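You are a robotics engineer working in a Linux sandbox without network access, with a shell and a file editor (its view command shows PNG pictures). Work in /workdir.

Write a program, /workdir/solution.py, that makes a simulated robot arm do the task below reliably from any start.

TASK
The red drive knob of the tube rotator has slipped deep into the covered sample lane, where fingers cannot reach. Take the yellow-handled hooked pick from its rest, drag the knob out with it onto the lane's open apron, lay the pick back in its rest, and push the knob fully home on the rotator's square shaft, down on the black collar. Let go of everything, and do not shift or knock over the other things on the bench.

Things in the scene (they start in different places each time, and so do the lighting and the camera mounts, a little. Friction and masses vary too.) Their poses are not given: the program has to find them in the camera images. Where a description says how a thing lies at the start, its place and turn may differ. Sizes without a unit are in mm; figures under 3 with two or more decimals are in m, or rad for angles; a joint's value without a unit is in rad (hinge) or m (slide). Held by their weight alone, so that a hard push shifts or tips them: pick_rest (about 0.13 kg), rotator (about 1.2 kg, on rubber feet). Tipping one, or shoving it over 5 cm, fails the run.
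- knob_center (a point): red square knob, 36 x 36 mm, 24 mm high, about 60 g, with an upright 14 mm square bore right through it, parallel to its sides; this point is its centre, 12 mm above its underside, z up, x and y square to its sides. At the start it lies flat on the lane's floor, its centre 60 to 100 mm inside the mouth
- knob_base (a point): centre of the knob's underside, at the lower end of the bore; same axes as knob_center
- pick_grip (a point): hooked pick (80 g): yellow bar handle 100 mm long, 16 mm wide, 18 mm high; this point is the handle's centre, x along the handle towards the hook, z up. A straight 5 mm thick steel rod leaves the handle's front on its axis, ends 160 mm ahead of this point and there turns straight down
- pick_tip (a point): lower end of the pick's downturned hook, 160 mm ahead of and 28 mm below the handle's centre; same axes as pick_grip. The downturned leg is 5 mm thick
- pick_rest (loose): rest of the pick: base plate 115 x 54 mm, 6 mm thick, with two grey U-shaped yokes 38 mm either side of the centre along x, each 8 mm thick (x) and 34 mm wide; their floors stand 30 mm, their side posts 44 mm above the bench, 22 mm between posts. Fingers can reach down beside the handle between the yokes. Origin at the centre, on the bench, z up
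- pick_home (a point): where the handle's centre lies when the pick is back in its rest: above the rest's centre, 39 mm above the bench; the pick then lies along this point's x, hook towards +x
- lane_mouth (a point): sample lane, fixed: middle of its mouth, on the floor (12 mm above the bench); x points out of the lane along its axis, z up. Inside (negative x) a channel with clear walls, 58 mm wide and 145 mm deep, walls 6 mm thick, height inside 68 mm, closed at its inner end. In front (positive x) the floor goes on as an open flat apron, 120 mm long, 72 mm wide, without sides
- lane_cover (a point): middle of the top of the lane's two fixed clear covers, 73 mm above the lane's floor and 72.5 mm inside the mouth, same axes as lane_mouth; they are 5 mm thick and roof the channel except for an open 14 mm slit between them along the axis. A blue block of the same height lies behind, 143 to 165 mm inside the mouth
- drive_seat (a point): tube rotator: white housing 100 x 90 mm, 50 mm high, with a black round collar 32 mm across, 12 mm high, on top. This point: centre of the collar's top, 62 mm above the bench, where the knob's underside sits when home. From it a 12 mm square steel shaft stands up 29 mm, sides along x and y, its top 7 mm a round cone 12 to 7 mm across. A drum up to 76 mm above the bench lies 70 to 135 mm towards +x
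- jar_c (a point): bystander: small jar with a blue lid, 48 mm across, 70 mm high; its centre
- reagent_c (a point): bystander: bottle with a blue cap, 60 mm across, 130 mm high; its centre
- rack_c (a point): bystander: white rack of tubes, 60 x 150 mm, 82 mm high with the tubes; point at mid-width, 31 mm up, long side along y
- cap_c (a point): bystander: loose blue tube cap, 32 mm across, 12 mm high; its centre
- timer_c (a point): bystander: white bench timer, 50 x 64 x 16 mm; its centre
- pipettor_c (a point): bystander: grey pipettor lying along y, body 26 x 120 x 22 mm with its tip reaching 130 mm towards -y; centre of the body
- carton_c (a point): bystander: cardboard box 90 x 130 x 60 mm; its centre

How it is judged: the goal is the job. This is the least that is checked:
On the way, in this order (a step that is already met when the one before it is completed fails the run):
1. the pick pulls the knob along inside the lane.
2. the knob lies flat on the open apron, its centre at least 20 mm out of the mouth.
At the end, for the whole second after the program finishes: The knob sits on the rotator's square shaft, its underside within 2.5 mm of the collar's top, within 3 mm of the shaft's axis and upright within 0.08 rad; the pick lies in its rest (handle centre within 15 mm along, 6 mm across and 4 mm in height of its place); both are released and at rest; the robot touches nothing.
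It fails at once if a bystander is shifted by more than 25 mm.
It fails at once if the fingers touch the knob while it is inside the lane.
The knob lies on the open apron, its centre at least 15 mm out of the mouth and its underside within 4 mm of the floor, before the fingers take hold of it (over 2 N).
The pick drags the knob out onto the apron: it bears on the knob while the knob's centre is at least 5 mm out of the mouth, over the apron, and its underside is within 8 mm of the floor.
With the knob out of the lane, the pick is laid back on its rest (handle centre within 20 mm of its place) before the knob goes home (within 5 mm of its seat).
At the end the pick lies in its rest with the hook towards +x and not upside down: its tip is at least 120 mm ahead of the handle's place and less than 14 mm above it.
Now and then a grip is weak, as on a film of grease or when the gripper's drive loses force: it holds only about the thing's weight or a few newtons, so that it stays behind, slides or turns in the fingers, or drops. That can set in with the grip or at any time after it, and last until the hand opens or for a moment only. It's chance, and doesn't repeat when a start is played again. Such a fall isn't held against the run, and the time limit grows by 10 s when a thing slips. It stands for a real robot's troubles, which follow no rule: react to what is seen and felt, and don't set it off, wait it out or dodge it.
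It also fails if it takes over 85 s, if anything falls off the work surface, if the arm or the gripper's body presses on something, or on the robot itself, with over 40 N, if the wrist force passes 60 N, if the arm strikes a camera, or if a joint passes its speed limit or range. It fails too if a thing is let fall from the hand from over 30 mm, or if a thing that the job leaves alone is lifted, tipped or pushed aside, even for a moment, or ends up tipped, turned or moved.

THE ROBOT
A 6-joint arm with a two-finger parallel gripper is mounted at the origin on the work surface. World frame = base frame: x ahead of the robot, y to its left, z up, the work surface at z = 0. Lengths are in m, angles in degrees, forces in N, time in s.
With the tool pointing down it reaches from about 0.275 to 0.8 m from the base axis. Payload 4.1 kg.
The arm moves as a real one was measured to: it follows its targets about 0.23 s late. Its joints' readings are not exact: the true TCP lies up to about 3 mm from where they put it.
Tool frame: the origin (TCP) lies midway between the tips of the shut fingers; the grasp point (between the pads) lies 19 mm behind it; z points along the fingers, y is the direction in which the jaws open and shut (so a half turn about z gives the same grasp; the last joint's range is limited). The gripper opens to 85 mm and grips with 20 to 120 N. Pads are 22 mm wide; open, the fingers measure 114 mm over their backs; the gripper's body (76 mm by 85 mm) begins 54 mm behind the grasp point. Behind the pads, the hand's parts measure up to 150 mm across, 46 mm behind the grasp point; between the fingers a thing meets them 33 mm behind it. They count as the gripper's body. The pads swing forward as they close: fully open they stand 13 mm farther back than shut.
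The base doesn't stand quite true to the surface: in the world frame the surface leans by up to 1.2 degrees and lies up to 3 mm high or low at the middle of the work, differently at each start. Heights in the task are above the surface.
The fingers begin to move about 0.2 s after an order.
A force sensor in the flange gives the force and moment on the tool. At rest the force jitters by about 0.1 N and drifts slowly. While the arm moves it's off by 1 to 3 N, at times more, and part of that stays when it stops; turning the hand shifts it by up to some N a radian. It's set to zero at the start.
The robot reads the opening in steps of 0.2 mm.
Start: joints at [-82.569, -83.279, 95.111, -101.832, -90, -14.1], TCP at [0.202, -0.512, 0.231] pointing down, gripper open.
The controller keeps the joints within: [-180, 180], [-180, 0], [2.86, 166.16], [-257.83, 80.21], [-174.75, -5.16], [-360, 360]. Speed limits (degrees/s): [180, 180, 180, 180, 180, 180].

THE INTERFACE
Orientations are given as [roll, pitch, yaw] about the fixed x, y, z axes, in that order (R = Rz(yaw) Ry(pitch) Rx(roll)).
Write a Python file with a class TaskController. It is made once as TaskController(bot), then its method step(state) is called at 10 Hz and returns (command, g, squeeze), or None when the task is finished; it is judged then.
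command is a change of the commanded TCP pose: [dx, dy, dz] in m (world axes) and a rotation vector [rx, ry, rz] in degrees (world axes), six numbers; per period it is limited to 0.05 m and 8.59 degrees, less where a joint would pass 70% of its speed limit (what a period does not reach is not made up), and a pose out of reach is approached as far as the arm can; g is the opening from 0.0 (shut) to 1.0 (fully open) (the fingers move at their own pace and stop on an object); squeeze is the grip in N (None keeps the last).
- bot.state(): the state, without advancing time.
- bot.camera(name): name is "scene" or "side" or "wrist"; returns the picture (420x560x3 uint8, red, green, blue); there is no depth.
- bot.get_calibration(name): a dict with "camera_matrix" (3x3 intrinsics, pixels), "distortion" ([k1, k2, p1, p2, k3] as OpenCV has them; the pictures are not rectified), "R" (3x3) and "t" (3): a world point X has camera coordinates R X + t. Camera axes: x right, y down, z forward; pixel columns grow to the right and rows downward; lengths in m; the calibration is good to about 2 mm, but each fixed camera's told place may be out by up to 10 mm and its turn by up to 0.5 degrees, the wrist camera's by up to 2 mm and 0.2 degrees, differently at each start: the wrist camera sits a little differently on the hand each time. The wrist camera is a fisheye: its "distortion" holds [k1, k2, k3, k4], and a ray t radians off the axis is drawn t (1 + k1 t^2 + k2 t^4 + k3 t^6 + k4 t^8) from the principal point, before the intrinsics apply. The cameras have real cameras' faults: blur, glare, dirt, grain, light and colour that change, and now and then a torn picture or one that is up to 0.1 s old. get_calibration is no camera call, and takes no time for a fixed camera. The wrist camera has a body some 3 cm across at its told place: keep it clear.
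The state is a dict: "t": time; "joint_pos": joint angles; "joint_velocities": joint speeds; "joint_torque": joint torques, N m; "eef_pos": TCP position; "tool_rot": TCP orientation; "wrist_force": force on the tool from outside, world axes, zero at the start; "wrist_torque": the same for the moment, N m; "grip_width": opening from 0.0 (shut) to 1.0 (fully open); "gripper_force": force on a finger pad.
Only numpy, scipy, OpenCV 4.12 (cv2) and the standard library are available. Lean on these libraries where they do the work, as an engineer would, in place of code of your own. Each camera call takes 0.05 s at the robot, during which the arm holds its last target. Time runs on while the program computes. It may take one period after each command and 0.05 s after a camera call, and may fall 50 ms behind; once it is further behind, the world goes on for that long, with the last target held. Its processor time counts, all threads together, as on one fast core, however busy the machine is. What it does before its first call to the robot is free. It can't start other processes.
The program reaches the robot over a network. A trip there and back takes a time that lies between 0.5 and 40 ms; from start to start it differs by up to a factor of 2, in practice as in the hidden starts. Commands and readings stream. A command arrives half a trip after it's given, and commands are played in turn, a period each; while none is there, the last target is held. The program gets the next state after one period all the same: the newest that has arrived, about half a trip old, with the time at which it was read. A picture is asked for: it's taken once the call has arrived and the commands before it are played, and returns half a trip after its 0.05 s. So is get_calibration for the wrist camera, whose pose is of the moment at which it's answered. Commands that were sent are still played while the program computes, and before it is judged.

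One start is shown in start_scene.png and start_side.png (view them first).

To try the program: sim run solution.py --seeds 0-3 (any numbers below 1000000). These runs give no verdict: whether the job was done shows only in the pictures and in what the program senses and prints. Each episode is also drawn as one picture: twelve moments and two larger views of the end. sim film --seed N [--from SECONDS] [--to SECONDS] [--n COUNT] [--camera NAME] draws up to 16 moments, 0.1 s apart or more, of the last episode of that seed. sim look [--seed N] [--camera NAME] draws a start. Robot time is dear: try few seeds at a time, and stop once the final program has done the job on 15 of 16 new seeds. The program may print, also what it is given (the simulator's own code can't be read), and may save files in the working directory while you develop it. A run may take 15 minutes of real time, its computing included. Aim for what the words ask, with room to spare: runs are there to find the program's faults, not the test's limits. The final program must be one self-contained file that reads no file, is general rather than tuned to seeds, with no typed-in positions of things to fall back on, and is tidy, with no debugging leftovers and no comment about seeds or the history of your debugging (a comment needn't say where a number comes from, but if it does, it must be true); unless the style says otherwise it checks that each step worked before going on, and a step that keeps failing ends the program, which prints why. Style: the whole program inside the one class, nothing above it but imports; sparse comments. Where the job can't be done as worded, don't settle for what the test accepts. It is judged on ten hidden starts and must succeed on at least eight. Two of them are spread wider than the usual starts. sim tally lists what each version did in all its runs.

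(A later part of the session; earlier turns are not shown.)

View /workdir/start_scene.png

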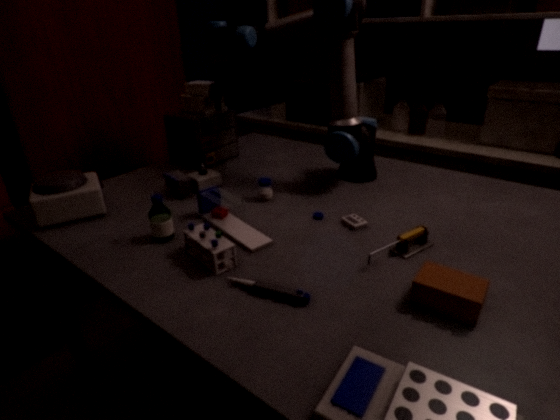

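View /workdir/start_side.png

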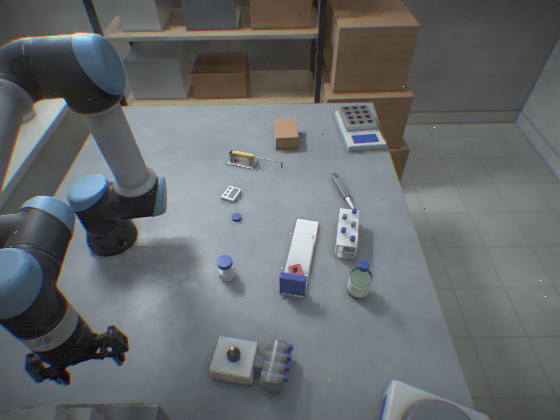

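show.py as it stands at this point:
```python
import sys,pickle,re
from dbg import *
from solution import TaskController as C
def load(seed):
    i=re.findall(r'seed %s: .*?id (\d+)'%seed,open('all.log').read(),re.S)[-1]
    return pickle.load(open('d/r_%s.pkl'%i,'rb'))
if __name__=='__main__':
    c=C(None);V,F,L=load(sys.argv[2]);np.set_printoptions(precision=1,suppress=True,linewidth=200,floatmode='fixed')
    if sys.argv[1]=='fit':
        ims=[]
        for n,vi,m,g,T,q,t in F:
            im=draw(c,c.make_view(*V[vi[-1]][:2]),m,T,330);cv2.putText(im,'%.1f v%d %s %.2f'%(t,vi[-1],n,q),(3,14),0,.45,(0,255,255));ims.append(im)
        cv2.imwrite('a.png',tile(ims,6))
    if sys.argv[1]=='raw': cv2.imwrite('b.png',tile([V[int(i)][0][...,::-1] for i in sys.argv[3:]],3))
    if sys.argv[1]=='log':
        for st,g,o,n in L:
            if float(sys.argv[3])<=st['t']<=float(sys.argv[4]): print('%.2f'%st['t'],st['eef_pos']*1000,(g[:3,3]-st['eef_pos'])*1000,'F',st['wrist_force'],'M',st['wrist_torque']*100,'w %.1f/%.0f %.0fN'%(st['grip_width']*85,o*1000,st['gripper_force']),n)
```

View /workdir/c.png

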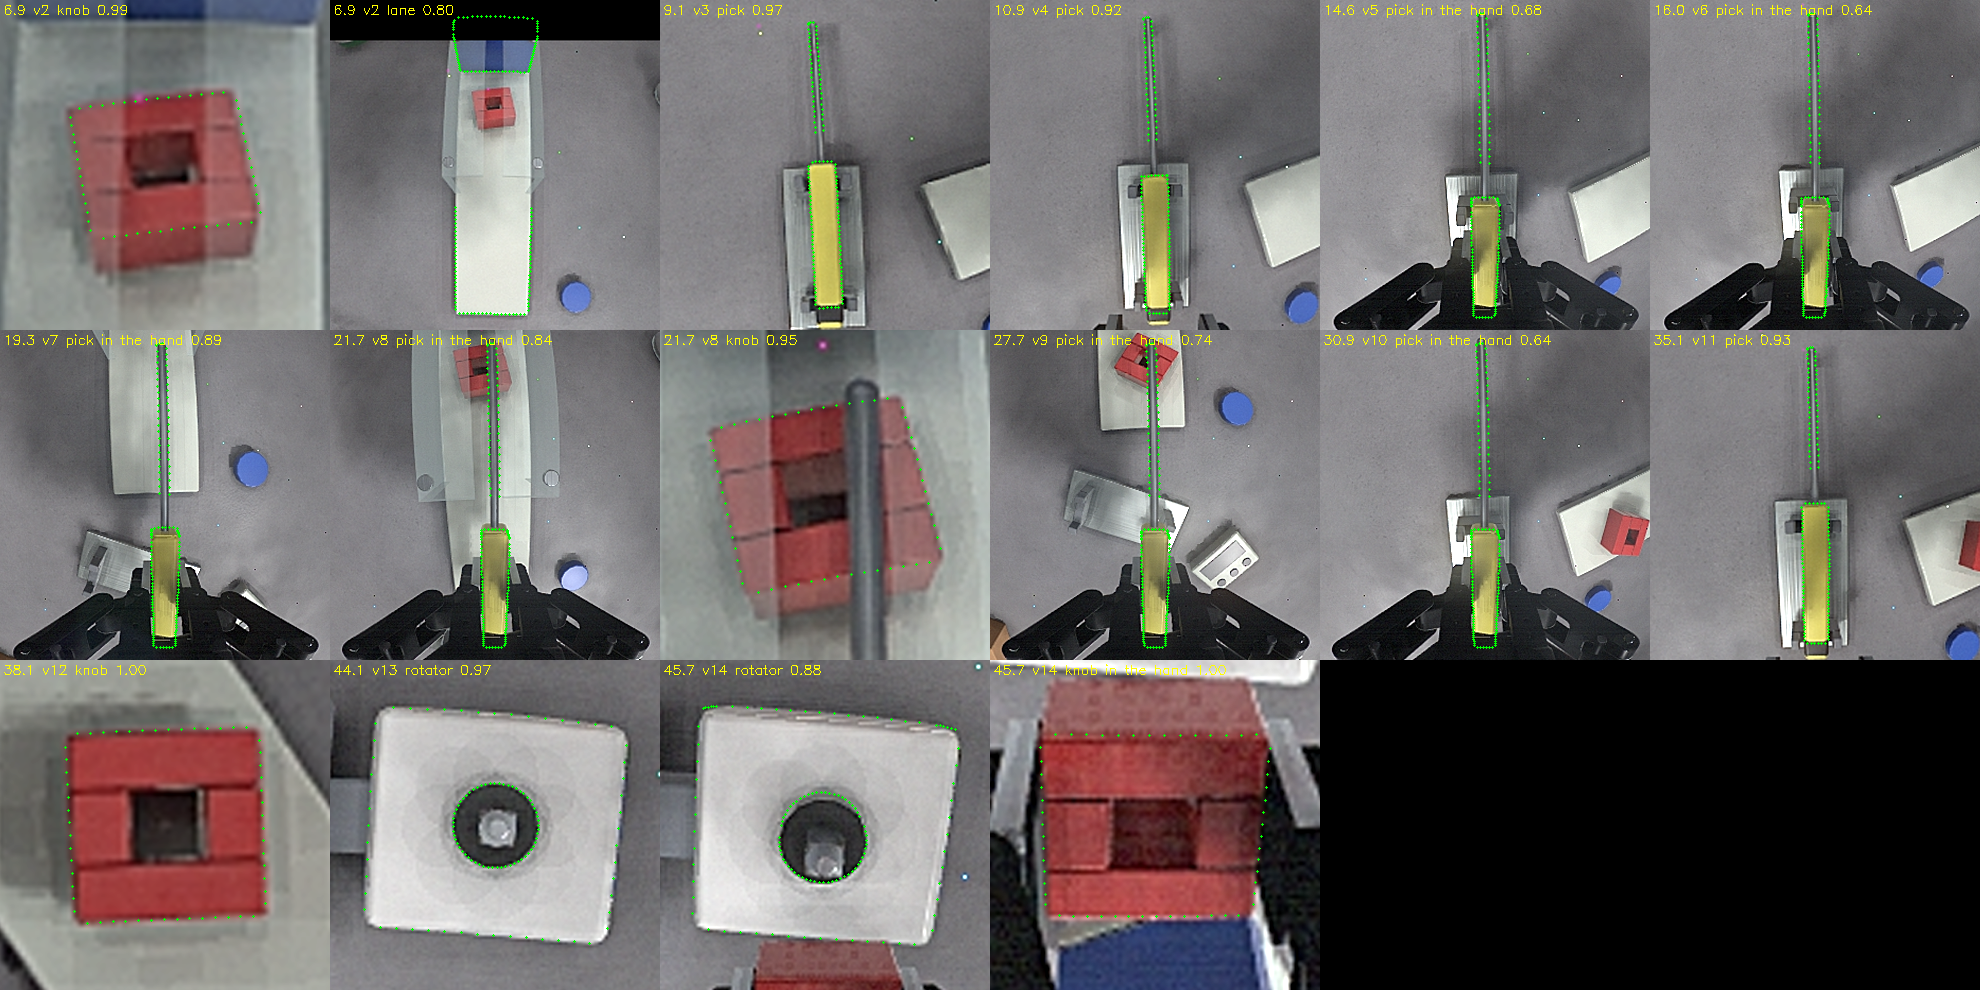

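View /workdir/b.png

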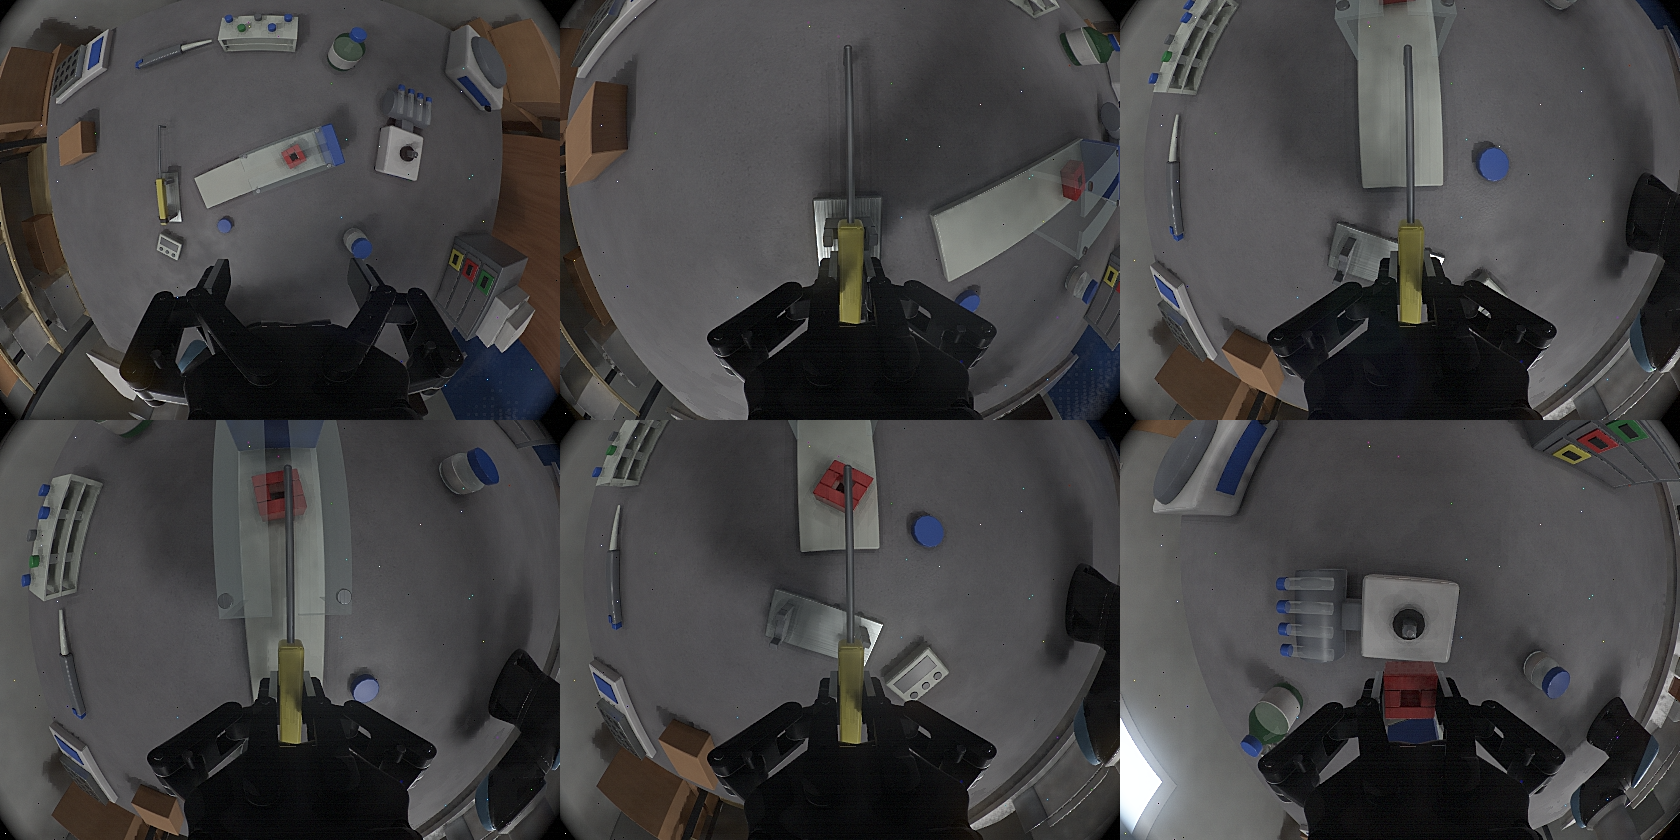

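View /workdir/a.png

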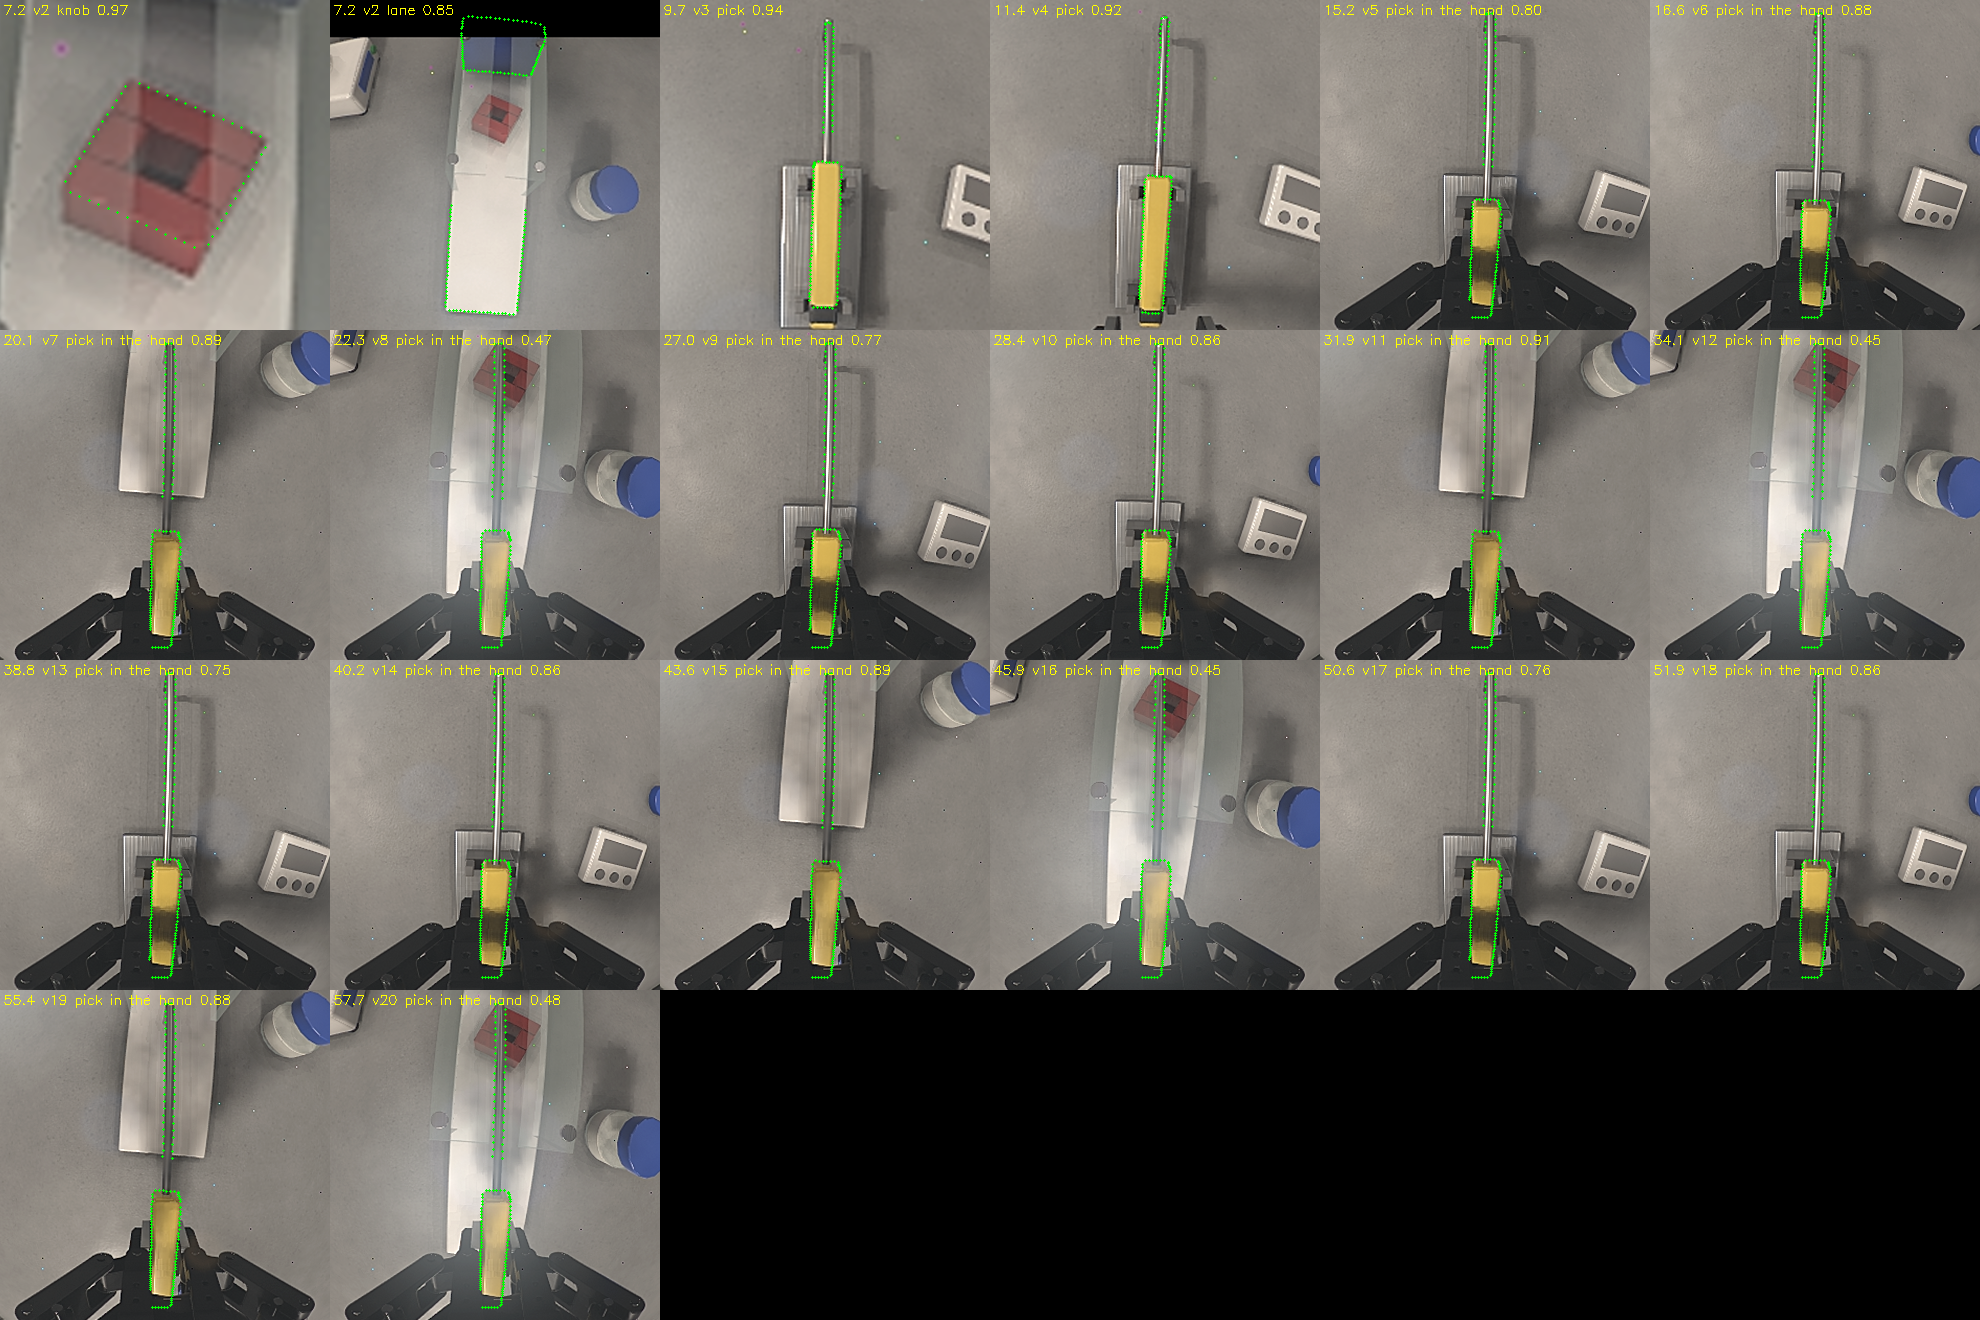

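```bash
cd /workdir; cat > t2.py <<'E'
from show import *
c=C(None);np.set_printoptions(precision=2,suppress=True,linewidth=200)
ims=[]
for seed in (1,2):
    V,F,L=load(seed)
    for n,vi,m,g,T,q,t in F[:4]:
        if len(vi)<2: continue
        vs=[c.make_view(*V[i][:2]) for i in vi];print(n,fmt(T))
        for ch in np.unique(m[:,9]):
            T2,q=c.fit(vs,m[m[:,9]==ch],T,c.ON_BENCH);print('  ch',ch,fmt(T2),q)
        for v in vs:
            P,f,nr,_=c.find_edges(v,m,T,3);e=((f-c.project(v,c.apply(T,P)))*nr).sum(1);D={}
            for p,x in zip(P,e):
                r=m[np.abs(m[:,:3]-p).sum(1).argmin()];k=tuple('*' if r[3+i]+r[6+i]==0 else int(p[i]*1000) for i in range(3));D.setdefault(k,[]).append(x)
            print('   ',{k:round(float(np.median(x)),1) for k,x in D.items()})
            if n!='knob':ims.append(draw(c,v,m[m[:,9]==(2 if n=='lane' else 1)][::3],T,480))
cv2.imwrite('a.png',tile(ims,4))
ims=[]
for seed,i in((1,0),(1,5),(1,8),(1,9),(2,5),(2,8)):
    v=c.make_view(*load(seed)[0][i][:2]);l=v.channels[3];k=np.ones((11,11),'u1')
    x=cv2.morphologyEx(l,cv2.MORPH_CLOSE,k)-cv2.morphologyEx(l,cv2.MORPH_OPEN,k)
    ims.append(np.hstack([v.channels[5][:320,140:420]*1000,np.tanh(x/.1)[:320,140:420]*255]).astype('u1'))
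cv2.imwrite('b.png',tile(ims,3))
E
python3 t2.py
```

View /workdir/a.png

View /workdir/b.png

```text
knob   511.6   -71.0    23.8     0.0    -0.0    29.5
  ch 0.0   511.6   -71.0    23.8     0.0    -0.1    29.5 0.9910714285714286
    {(-18, '*', 12): -0.0, (18, '*', 12): -0.7, ('*', -18, 12): -0.3, ('*', 18, 12): -0.1}
    {(-18, '*', 12): -0.6, (18, '*', 12): 0.0, ('*', -18, 12): 0.1, ('*', 18, 12): -0.5}
lane   480.8    10.3    15.3     0.1     0.3   110.5
  ch 2.0   482.4    10.1    13.6     0.1     0.5   109.9 0.7380952380952381
  ch 3.0   479.7    11.7    11.9     0.1     0.3   110.1 0.9891304347826086
    {('*', -36, 0): -1.0, ('*', 36, 0): 0.3, (-143, '*', 0): -0.2, (-165, '*', 73): -1.6, ('*', -35, 73): -0.2, ('*', 35, 73): 0.2, (-143, -35, '*'): -1.9, (-143, 35, '*'): -0.8}
    {(120, '*', 0): 0.6, ('*', -36, 0): -0.2, ('*', 36, 0): -0.5, (-143, '*', 0): -0.3, (-143, -35, '*'): 0.0, (-143, 35, '*'): -0.3}
pick   428.4   206.2    41.0     0.1     0.0    -1.0
  ch 1.0   428.3   206.2    41.8     0.1    -0.0    -1.0 0.92
  ch 5.0   426.0   205.7    44.3     0.2    -0.0    -0.7 0.89
    {(-40, '*', 9): -2.9, (50, '*', 9): 0.7, ('*', -8, 9): -0.3, ('*', 8, 9): 0.4, (162, '*', 2): -0.7, ('*', 2, -2): 1.1, ('*', -2, 2): 0.2, (162, 2, '*'): 0.4}
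    {(50, '*', -9): 0.8, ('*', -8, 9): 0.2, ('*', 8, 9): -0.6, (50, -8, '*'): -0.6, (50, 8, '*'): -1.3, (162, '*', 2): 0.0, ('*', 2, -2): 0.3, ('*', -2, 2): 0.7, (162, 2, '*'): -0.1}
knob   422.7  -265.5    18.5    -0.0     0.0   -32.0
  ch 0.0   422.7  -265.5    18.4    -0.1     0.0   -32.0 0.9732142857142857
    {(-18, '*', 12): 0.1, (18, '*', 12): -0.7, ('*', -18, 12): -0.2, ('*', 18, 12): -0.3}
    {(-18, '*', 12): -0.4, (18, '*', 12): 0.2, ('*', -18, 12): -0.0, ('*', 18, 12): 0.2}
lane   436.5  -191.0     8.9    -0.3     0.4    80.9
  ch 2.0   434.7  -191.4     6.3    -0.5     0.9    81.6 0.7786259541984732
  ch 3.0   436.4  -189.3     6.2    -0.3     0.3    80.7 0.978494623655914
    {('*', -36, 0): -0.7, ('*', 36, 0): 0.1, (-143, '*', 0): -0.2, (-165, '*', 73): -0.9, ('*', -35, 73): -0.7, ('*', 35, 73): 0.2, (-143, -35, '*'): -2.2, (-143, 35, '*'): -0.9}
    {(120, '*', 0): 0.7, ('*', -36, 0): -0.2, ('*', 36, 0): -0.3, (-143, '*', 0): -0.3, (-143, -35, '*'): -0.1, (-143, 35, '*'): -0.3}
pick   381.7   283.6    38.8    -0.4    -0.4   -16.8
  ch 1.0   381.6   283.5    37.0    -0.6    -0.4   -16.6 0.9431818181818182
  ch 5.0   380.6   283.7    42.1    -0.4    -0.5   -16.6 0.9
    {(-40, '*', 9): -2.5, (50, '*', 9): 0.3, ('*', 8, -9): -0.1, ('*', -8, 9): -0.4, (50, 8, '*'): -0.1, (162, '*', 2): 0.7, ('*', 2, -2): 0.4, ('*', -2, 2): 0.2, (162, 2, '*'): 0.9}
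    {(50, '*', -9): -0.1, ('*', 8, -9): -0.3, ('*', -8, 9): -0.1, (50, -8, '*'): -1.5, (162, '*', 2): 0.8, ('*', 2, -2): -0.0, ('*', -2, 2): 0.3, (162, 2, '*'): 0.4}
```

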